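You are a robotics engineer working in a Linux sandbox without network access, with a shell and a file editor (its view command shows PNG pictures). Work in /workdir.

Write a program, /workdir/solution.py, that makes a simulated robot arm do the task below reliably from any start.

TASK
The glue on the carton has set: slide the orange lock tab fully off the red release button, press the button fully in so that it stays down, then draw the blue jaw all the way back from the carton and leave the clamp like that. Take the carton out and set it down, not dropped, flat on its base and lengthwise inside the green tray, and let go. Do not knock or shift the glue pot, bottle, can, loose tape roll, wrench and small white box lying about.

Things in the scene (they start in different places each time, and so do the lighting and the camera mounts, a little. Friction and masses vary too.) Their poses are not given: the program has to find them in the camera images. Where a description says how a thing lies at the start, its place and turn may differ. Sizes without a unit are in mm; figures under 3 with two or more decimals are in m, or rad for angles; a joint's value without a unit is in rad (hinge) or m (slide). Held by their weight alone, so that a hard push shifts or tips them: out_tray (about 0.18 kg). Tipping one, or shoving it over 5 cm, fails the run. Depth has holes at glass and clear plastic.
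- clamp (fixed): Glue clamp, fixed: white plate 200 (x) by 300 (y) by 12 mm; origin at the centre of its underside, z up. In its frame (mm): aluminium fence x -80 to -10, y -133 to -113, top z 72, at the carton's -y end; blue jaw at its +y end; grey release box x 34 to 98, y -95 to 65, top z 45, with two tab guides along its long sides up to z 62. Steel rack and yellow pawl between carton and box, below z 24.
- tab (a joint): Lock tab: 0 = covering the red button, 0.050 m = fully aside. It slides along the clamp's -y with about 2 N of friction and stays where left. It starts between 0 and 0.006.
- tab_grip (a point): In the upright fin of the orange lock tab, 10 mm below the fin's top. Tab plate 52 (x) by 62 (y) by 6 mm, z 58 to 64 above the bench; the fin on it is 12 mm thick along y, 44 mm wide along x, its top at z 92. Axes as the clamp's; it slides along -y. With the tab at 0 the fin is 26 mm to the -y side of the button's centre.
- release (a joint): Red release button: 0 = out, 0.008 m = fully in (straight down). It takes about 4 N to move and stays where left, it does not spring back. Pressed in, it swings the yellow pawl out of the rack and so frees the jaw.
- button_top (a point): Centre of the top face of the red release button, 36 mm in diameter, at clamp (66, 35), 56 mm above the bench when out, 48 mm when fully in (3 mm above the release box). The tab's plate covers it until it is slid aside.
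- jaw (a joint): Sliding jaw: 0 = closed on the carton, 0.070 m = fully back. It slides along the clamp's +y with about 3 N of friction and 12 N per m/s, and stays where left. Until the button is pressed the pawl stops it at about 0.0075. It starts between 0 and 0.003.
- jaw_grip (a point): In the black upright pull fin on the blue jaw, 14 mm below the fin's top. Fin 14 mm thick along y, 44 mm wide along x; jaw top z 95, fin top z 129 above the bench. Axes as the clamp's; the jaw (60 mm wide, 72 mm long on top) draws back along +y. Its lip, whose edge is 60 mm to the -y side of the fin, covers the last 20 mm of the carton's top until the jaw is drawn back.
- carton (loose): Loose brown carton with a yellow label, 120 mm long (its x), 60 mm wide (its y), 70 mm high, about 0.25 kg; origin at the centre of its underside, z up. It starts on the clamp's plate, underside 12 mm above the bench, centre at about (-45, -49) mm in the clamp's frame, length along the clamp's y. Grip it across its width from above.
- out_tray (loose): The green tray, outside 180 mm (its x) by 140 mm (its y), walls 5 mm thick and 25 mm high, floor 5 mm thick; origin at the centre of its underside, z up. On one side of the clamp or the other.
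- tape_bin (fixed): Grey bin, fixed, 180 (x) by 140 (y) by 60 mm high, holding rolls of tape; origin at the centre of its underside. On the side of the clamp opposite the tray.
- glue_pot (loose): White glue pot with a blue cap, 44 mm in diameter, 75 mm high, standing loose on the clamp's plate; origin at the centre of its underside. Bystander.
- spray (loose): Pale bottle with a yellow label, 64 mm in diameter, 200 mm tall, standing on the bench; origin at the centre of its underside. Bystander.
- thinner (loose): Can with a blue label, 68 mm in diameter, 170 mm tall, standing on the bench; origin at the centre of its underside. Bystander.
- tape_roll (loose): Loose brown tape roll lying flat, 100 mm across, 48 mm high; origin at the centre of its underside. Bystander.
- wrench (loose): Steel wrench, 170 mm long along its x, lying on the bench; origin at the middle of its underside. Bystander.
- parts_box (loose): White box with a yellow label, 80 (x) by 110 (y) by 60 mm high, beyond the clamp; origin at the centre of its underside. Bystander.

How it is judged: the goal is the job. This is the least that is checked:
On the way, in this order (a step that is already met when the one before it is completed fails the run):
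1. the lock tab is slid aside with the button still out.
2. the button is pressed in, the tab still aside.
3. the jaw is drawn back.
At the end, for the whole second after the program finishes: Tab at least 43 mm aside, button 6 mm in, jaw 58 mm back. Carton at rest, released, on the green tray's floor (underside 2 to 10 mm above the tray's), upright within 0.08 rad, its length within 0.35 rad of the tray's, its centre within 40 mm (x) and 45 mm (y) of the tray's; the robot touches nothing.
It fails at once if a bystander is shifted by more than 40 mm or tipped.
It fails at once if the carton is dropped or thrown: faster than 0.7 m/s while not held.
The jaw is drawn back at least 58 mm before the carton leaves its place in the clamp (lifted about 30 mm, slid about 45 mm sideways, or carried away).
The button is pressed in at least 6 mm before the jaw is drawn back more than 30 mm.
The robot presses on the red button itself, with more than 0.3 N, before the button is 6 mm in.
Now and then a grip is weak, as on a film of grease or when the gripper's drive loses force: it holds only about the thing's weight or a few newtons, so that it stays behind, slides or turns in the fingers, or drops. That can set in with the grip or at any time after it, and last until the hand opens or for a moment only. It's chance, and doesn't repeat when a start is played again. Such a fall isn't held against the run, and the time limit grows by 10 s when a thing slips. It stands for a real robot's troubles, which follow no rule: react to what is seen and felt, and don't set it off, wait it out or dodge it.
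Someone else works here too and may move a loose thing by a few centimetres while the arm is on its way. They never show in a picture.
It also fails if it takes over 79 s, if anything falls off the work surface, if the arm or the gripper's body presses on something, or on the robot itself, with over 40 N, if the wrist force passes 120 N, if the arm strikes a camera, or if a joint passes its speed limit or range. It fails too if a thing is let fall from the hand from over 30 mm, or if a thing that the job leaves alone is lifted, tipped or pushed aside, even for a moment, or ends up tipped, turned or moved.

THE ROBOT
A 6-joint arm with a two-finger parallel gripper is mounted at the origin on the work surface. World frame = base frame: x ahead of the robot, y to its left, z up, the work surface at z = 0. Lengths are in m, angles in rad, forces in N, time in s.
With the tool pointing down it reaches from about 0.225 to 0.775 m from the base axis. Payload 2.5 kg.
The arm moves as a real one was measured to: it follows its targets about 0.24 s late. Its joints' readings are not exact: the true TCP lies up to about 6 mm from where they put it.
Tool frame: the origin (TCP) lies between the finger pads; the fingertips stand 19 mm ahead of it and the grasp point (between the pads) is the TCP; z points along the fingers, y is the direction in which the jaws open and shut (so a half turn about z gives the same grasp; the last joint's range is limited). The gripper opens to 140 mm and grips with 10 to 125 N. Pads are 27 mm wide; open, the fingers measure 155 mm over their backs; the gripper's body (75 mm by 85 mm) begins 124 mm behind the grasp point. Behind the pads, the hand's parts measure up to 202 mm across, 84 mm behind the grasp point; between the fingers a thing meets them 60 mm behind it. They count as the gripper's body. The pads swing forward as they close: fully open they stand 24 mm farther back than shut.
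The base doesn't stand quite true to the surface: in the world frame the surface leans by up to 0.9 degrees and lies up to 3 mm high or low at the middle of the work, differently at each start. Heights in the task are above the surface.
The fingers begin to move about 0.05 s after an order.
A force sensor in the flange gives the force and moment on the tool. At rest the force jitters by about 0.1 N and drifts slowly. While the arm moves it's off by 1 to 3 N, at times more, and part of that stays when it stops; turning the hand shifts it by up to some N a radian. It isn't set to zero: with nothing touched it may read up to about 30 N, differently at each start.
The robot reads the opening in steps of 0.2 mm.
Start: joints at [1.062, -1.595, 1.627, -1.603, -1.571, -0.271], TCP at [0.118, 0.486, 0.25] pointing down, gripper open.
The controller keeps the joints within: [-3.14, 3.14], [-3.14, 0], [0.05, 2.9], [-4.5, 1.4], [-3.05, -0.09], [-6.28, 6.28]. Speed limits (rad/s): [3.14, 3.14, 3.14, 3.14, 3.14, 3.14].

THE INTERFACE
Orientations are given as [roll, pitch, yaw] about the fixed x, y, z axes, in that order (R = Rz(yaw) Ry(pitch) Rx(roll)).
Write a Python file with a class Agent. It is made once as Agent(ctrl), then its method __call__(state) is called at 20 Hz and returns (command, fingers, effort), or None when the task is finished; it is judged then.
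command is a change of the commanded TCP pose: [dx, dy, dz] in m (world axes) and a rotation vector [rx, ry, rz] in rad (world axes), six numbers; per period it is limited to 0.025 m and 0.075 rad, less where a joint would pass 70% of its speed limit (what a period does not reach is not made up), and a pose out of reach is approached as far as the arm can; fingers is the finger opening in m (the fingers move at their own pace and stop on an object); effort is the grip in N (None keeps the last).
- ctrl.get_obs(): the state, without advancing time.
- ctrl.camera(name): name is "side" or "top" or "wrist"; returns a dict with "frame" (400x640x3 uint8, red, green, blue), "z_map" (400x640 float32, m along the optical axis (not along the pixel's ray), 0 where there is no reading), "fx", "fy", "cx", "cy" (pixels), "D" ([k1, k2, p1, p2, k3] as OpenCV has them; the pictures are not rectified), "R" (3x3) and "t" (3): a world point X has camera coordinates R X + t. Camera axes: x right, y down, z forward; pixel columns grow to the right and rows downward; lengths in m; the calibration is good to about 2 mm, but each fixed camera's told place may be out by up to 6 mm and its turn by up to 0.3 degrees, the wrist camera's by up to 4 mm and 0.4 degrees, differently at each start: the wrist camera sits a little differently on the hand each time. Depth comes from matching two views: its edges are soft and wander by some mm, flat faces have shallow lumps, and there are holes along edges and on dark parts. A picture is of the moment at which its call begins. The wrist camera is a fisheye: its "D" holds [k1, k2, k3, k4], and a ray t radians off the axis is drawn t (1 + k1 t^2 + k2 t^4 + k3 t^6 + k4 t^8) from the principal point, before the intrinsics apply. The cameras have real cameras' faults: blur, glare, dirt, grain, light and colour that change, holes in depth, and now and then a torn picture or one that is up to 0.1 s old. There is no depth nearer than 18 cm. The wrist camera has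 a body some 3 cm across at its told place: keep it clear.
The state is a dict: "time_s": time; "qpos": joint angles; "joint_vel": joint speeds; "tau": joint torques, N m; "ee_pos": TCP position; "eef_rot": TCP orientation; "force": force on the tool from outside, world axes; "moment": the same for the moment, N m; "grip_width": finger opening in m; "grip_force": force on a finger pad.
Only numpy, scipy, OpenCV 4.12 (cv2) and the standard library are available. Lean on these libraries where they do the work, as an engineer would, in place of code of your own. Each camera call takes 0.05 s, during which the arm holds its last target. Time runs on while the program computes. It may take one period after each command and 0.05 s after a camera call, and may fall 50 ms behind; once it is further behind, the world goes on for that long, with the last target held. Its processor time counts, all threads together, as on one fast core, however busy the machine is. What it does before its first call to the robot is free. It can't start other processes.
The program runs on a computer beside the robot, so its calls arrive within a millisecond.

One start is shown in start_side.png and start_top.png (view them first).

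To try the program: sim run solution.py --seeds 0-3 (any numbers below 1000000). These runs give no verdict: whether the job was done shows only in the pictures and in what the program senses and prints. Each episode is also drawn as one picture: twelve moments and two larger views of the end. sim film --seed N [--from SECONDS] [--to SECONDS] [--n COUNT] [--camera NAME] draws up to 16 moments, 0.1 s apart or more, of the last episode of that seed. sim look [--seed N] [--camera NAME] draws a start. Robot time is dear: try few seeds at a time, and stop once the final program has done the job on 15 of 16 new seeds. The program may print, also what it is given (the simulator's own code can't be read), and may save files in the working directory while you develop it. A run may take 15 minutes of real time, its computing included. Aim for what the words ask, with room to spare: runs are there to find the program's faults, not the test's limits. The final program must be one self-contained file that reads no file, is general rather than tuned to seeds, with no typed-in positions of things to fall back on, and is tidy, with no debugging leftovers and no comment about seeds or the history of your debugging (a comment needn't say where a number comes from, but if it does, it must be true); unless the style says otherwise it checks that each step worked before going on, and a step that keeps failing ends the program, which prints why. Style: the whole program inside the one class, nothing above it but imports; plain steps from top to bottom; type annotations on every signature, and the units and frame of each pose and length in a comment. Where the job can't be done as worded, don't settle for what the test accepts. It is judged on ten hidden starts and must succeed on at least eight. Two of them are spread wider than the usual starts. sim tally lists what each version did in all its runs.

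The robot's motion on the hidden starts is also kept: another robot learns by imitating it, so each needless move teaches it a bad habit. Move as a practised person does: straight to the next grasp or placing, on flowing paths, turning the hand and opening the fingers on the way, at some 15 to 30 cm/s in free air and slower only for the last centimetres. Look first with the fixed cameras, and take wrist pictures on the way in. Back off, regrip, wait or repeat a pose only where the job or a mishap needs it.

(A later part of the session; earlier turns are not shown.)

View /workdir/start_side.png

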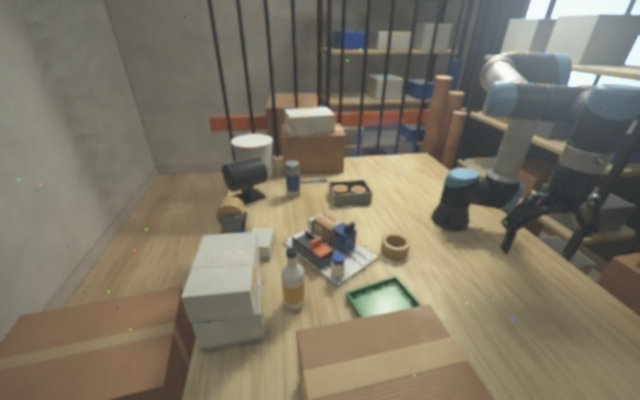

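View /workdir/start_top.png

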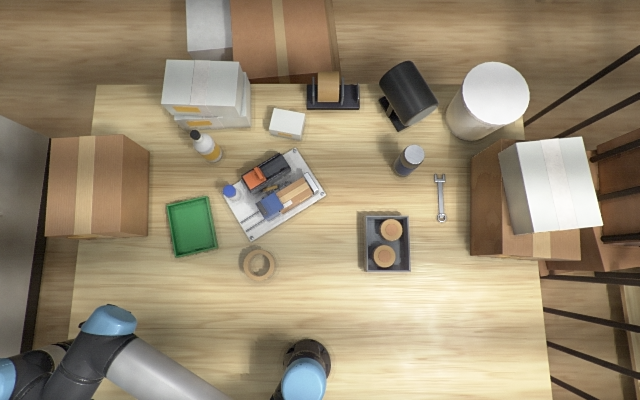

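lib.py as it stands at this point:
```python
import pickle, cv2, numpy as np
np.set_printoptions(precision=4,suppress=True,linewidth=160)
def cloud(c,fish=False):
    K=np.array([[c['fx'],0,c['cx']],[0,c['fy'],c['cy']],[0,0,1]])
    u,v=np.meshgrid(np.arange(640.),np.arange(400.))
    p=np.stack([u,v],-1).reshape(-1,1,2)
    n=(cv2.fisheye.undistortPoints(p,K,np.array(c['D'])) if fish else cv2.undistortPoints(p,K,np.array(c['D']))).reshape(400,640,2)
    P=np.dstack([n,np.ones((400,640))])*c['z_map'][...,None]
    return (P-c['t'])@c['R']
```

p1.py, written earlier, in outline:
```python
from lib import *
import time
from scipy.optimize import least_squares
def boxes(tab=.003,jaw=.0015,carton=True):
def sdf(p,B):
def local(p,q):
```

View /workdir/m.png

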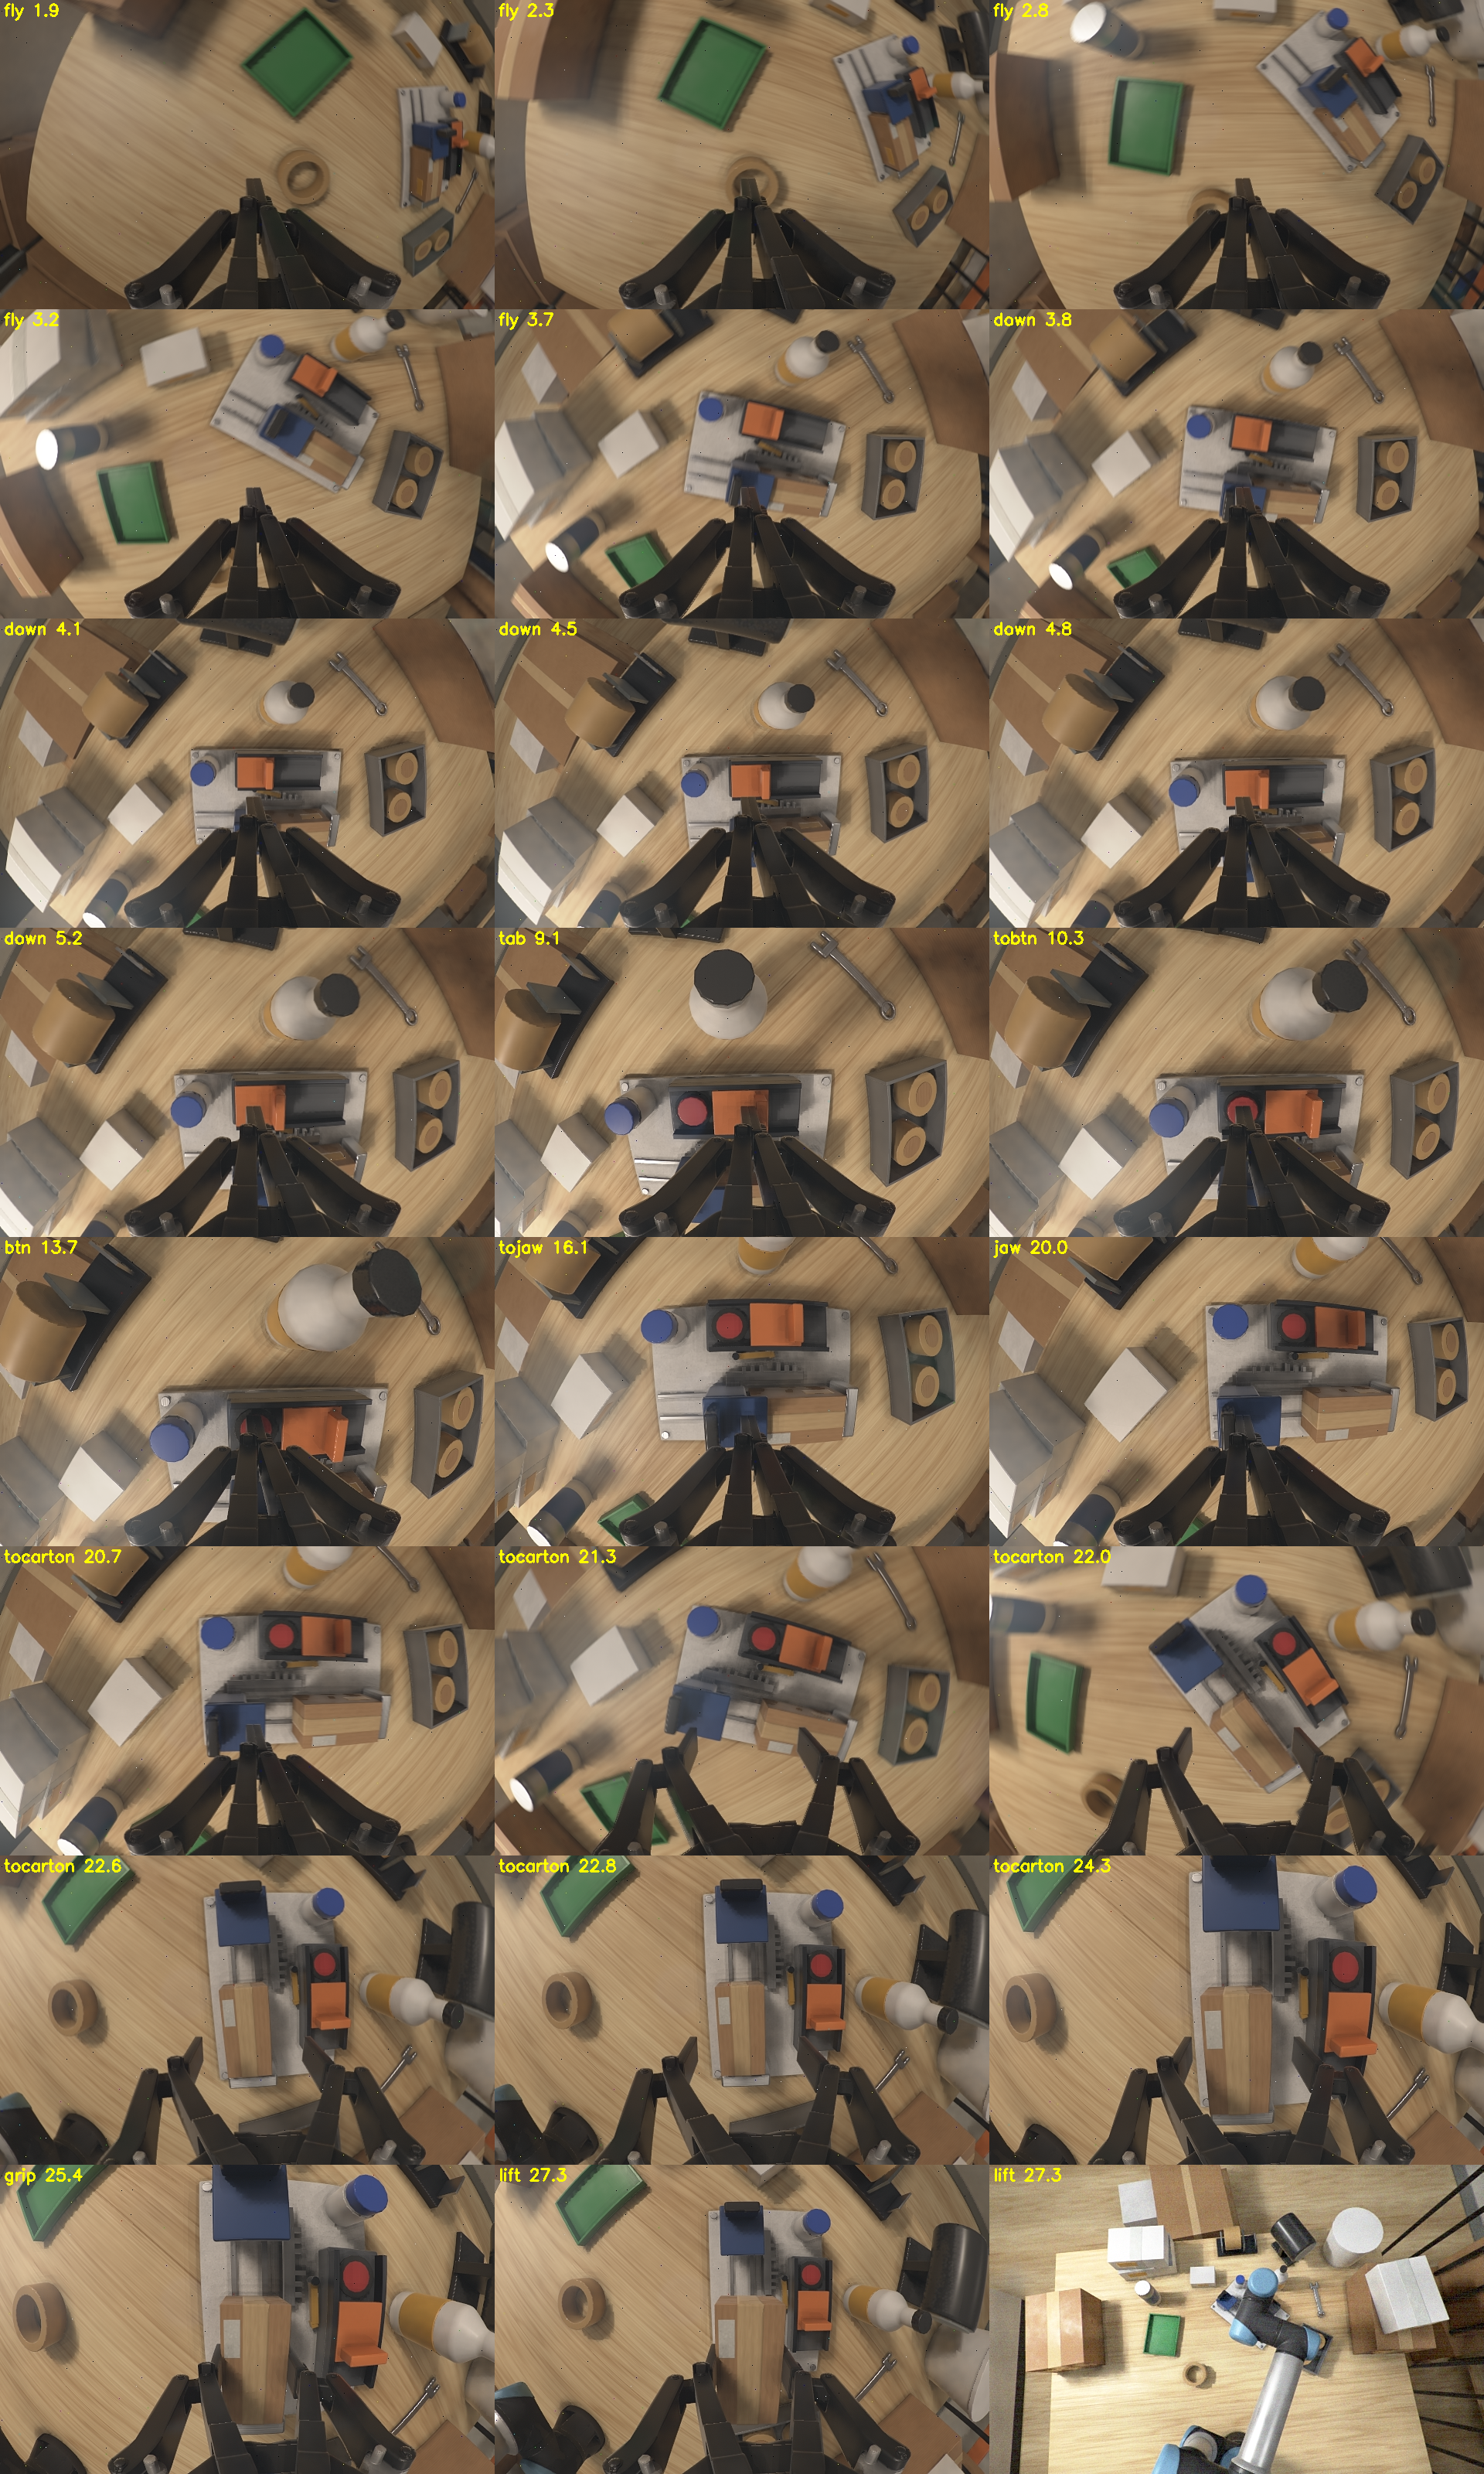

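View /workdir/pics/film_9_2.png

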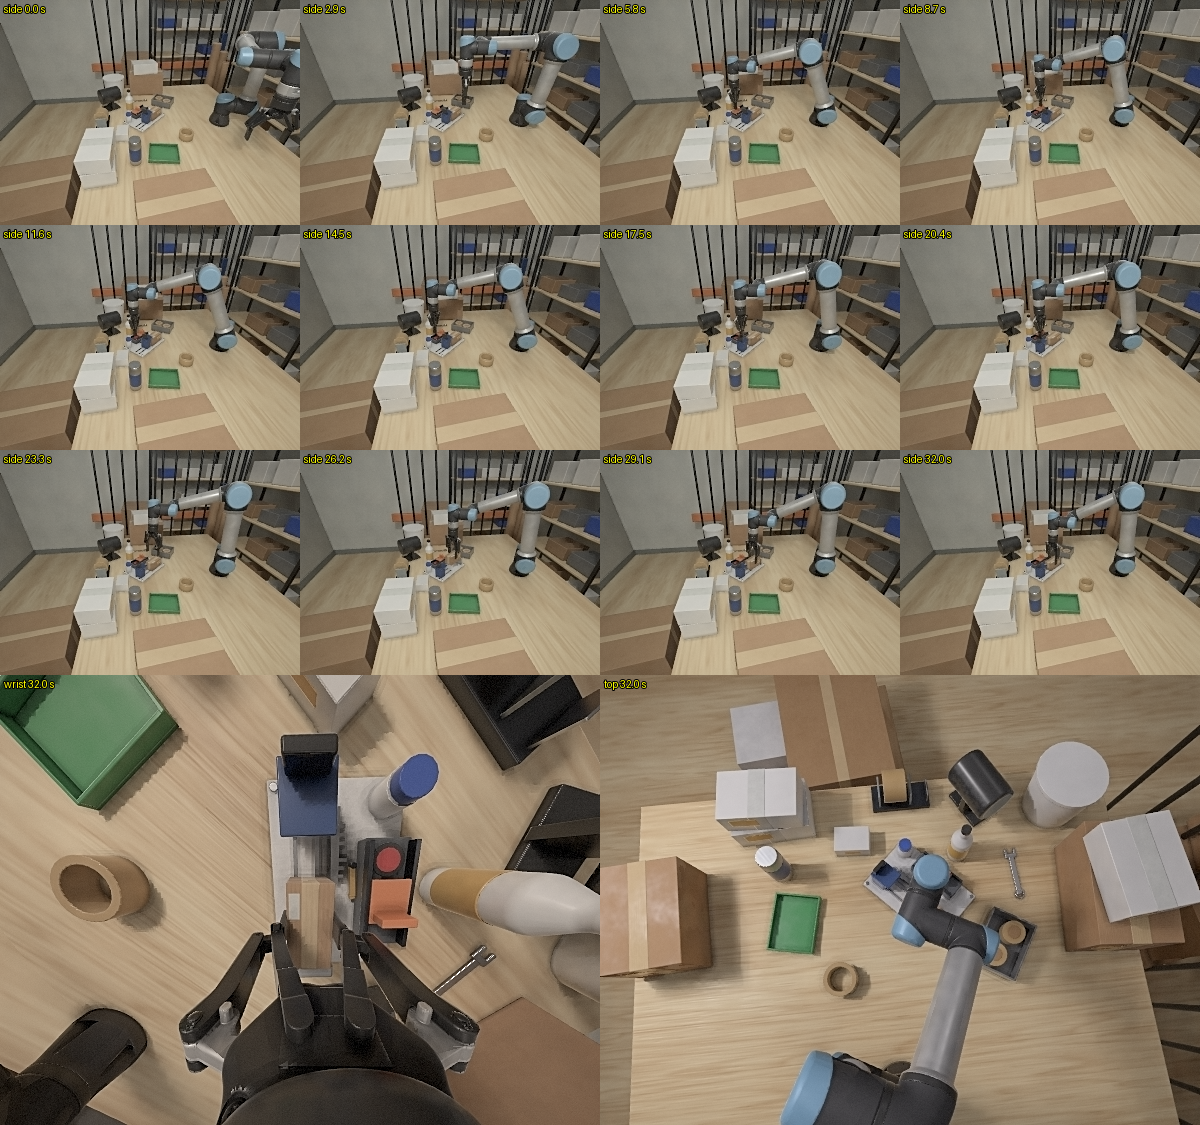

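```bash
cd /workdir; cat > v3.py <<'E'
from lib import *
from p1 import *
log,pics,q,pl=pickle.load(open('data/e_0.58.pkl','rb'))
ims=[]
for i,(tag,st,c) in enumerate(pics[:-1]):
    P=cloud(c,True); P[...,2]-=P[...,:2]@pl[:2]+pl[2]
    im=cv2.applyColorMap(np.clip((P[...,2]+.02)/.16*255,0,255).astype(np.uint8),cv2.COLORMAP_TURBO); im[c['z_map']==0]=0
    if i in(3,4,6,8,10,13,14,17,18,20,21,22): ims.append(im)
    P=P[::3,::3][c['z_map'][::3,::3]>0]; l=local(P,q)
    B=boxes(tab=.05 if i>9 else .003, jaw=.07 if i>13 else .0015)
    S=P[(abs(l[:,0])<.11)&(abs(l[:,1])<.16)&(sdf(l,B)<.02)]
    r=least_squares(lambda q:sdf(local(S,q),B),q,loss='cauchy',f_scale=.002,x_scale=[1,1,1,10])
    print(i,tag,len(S),local(r.x[None,:3],q)*1e3,r.x[3]-q[3],r.nfev,np.mean(abs(r.fun)<.003).round(2), (c['R']@st['ee_pos']+c['t'])*1e3)
cv2.imwrite('m.png',np.vstack([np.hstack(ims[i:i+3]) for i in range(0,len(ims),3)]))
E
python3 v3.py
```

View /workdir/m.png

```text
0 fly 1266 [[-3.1917  1.4315 -2.6398]] -0.01099628680866438 19 0.83 [ 12.8468  28.2834 217.3855]
1 fly 1848 [[-3.3647 -0.7003 -3.2063]] 0.002568651711028047 16 0.87 [ 12.8407  28.2866 217.3826]
2 fly 2476 [[-2.3276 -1.3054 -3.9366]] 0.01725224752425847 9 0.91 [ 12.8437  28.2845 217.3853]
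3 fly 2850 [[-2.7359 -1.6389 -4.8061]] 0.019359736993074028 11 0.92 [ 12.8451  28.2821 217.3827]
4 fly 2724 [[-5.0905 -2.9089 -5.4638]] 0.011318915780217376 15 0.89 [ 12.8472  28.2817 217.3882]
5 down 2549 [[-5.1938 -2.4028 -5.4291]] 0.004679008131131979 14 0.88 [ 12.8394  28.2867 217.3815]
6 down 1924 [[-4.7781 -2.7337 -5.5658]] 0.00887537857801457 10 0.88 [ 12.8409  28.286  217.3782]
7 down 1964 [[-4.5321 -3.2658 -5.5325]] 0.010251764524524587 9 0.88 [ 12.8476  28.2814 217.3874]
8 down 2138 [[-4.2722 -1.767  -5.5349]] 0.018985733805308658 10 0.88 [ 12.8436  28.285  217.3822]
9 down 2335 [[-4.6369 -2.1807 -5.4721]] 0.02311827961309676 12 0.91 [ 12.8466  28.2856 217.3873]
10 tab 2559 [[-4.8736 -1.3621 -5.7779]] 0.026036415667201274 9 0.89 [ 12.8439  28.2868 217.3867]
11 tobtn 2512 [[-4.736  -2.6775 -5.4374]] 0.025600082706960903 10 0.9 [ 12.8488  28.2852 217.3826]
12 btn 2835 [[-4.6541 -2.3045 -5.4374]] 0.02246284311114055 11 0.91 [ 12.8449  28.2834 217.3809]
13 tojaw 4750 [[-6.0179 -1.2556 -5.3303]] 0.006923195152696238 11 0.88 [ 12.8439  28.2841 217.3849]
14 jaw 4303 [[-6.168  -1.257  -4.9867]] 0.010609574324470628 15 0.87 [ 12.8471  28.2846 217.3826]
15 tocarton 4169 [[-6.379  -1.825  -5.1571]] 0.009516258237233566 13 0.87 [ 12.8413  28.2862 217.3833]
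16 tocarton 3946 [[-6.0287 -2.6138 -5.3317]] 0.011015453125905017 14 0.88 [ 12.8401  28.2852 217.3823]
17 tocarton 3837 [[-3.4741 -4.0701 -5.6048]] 0.015421459293791906 13 0.88 [ 12.8485  28.2832 217.3813]
18 tocarton 4033 [[-1.4608 -4.1875 -5.7053]] 0.014150382814251627 9 0.88 [ 12.8449  28.2809 217.3785]
19 tocarton 4063 [[-1.7152 -3.657  -5.7315]] 0.01944453566616844 10 0.88 [ 12.844   28.2826 217.3823]
20 tocarton 5323 [[-2.1046 -3.7284 -5.6428]] 0.012665333120388533 10 0.85 [ 12.8488  28.2866 217.3825]
21 grip 5222 [[-1.7904 -4.333  -5.6709]] 0.02311911398005906 9 0.85 [ 12.8482  28.2872 217.3853]
22 lift 2350 [[-0.6287 -4.3765 -5.5534]] 0.022161529004691483 11 0.83 [ 12.8462  28.2845 217.3782]
```

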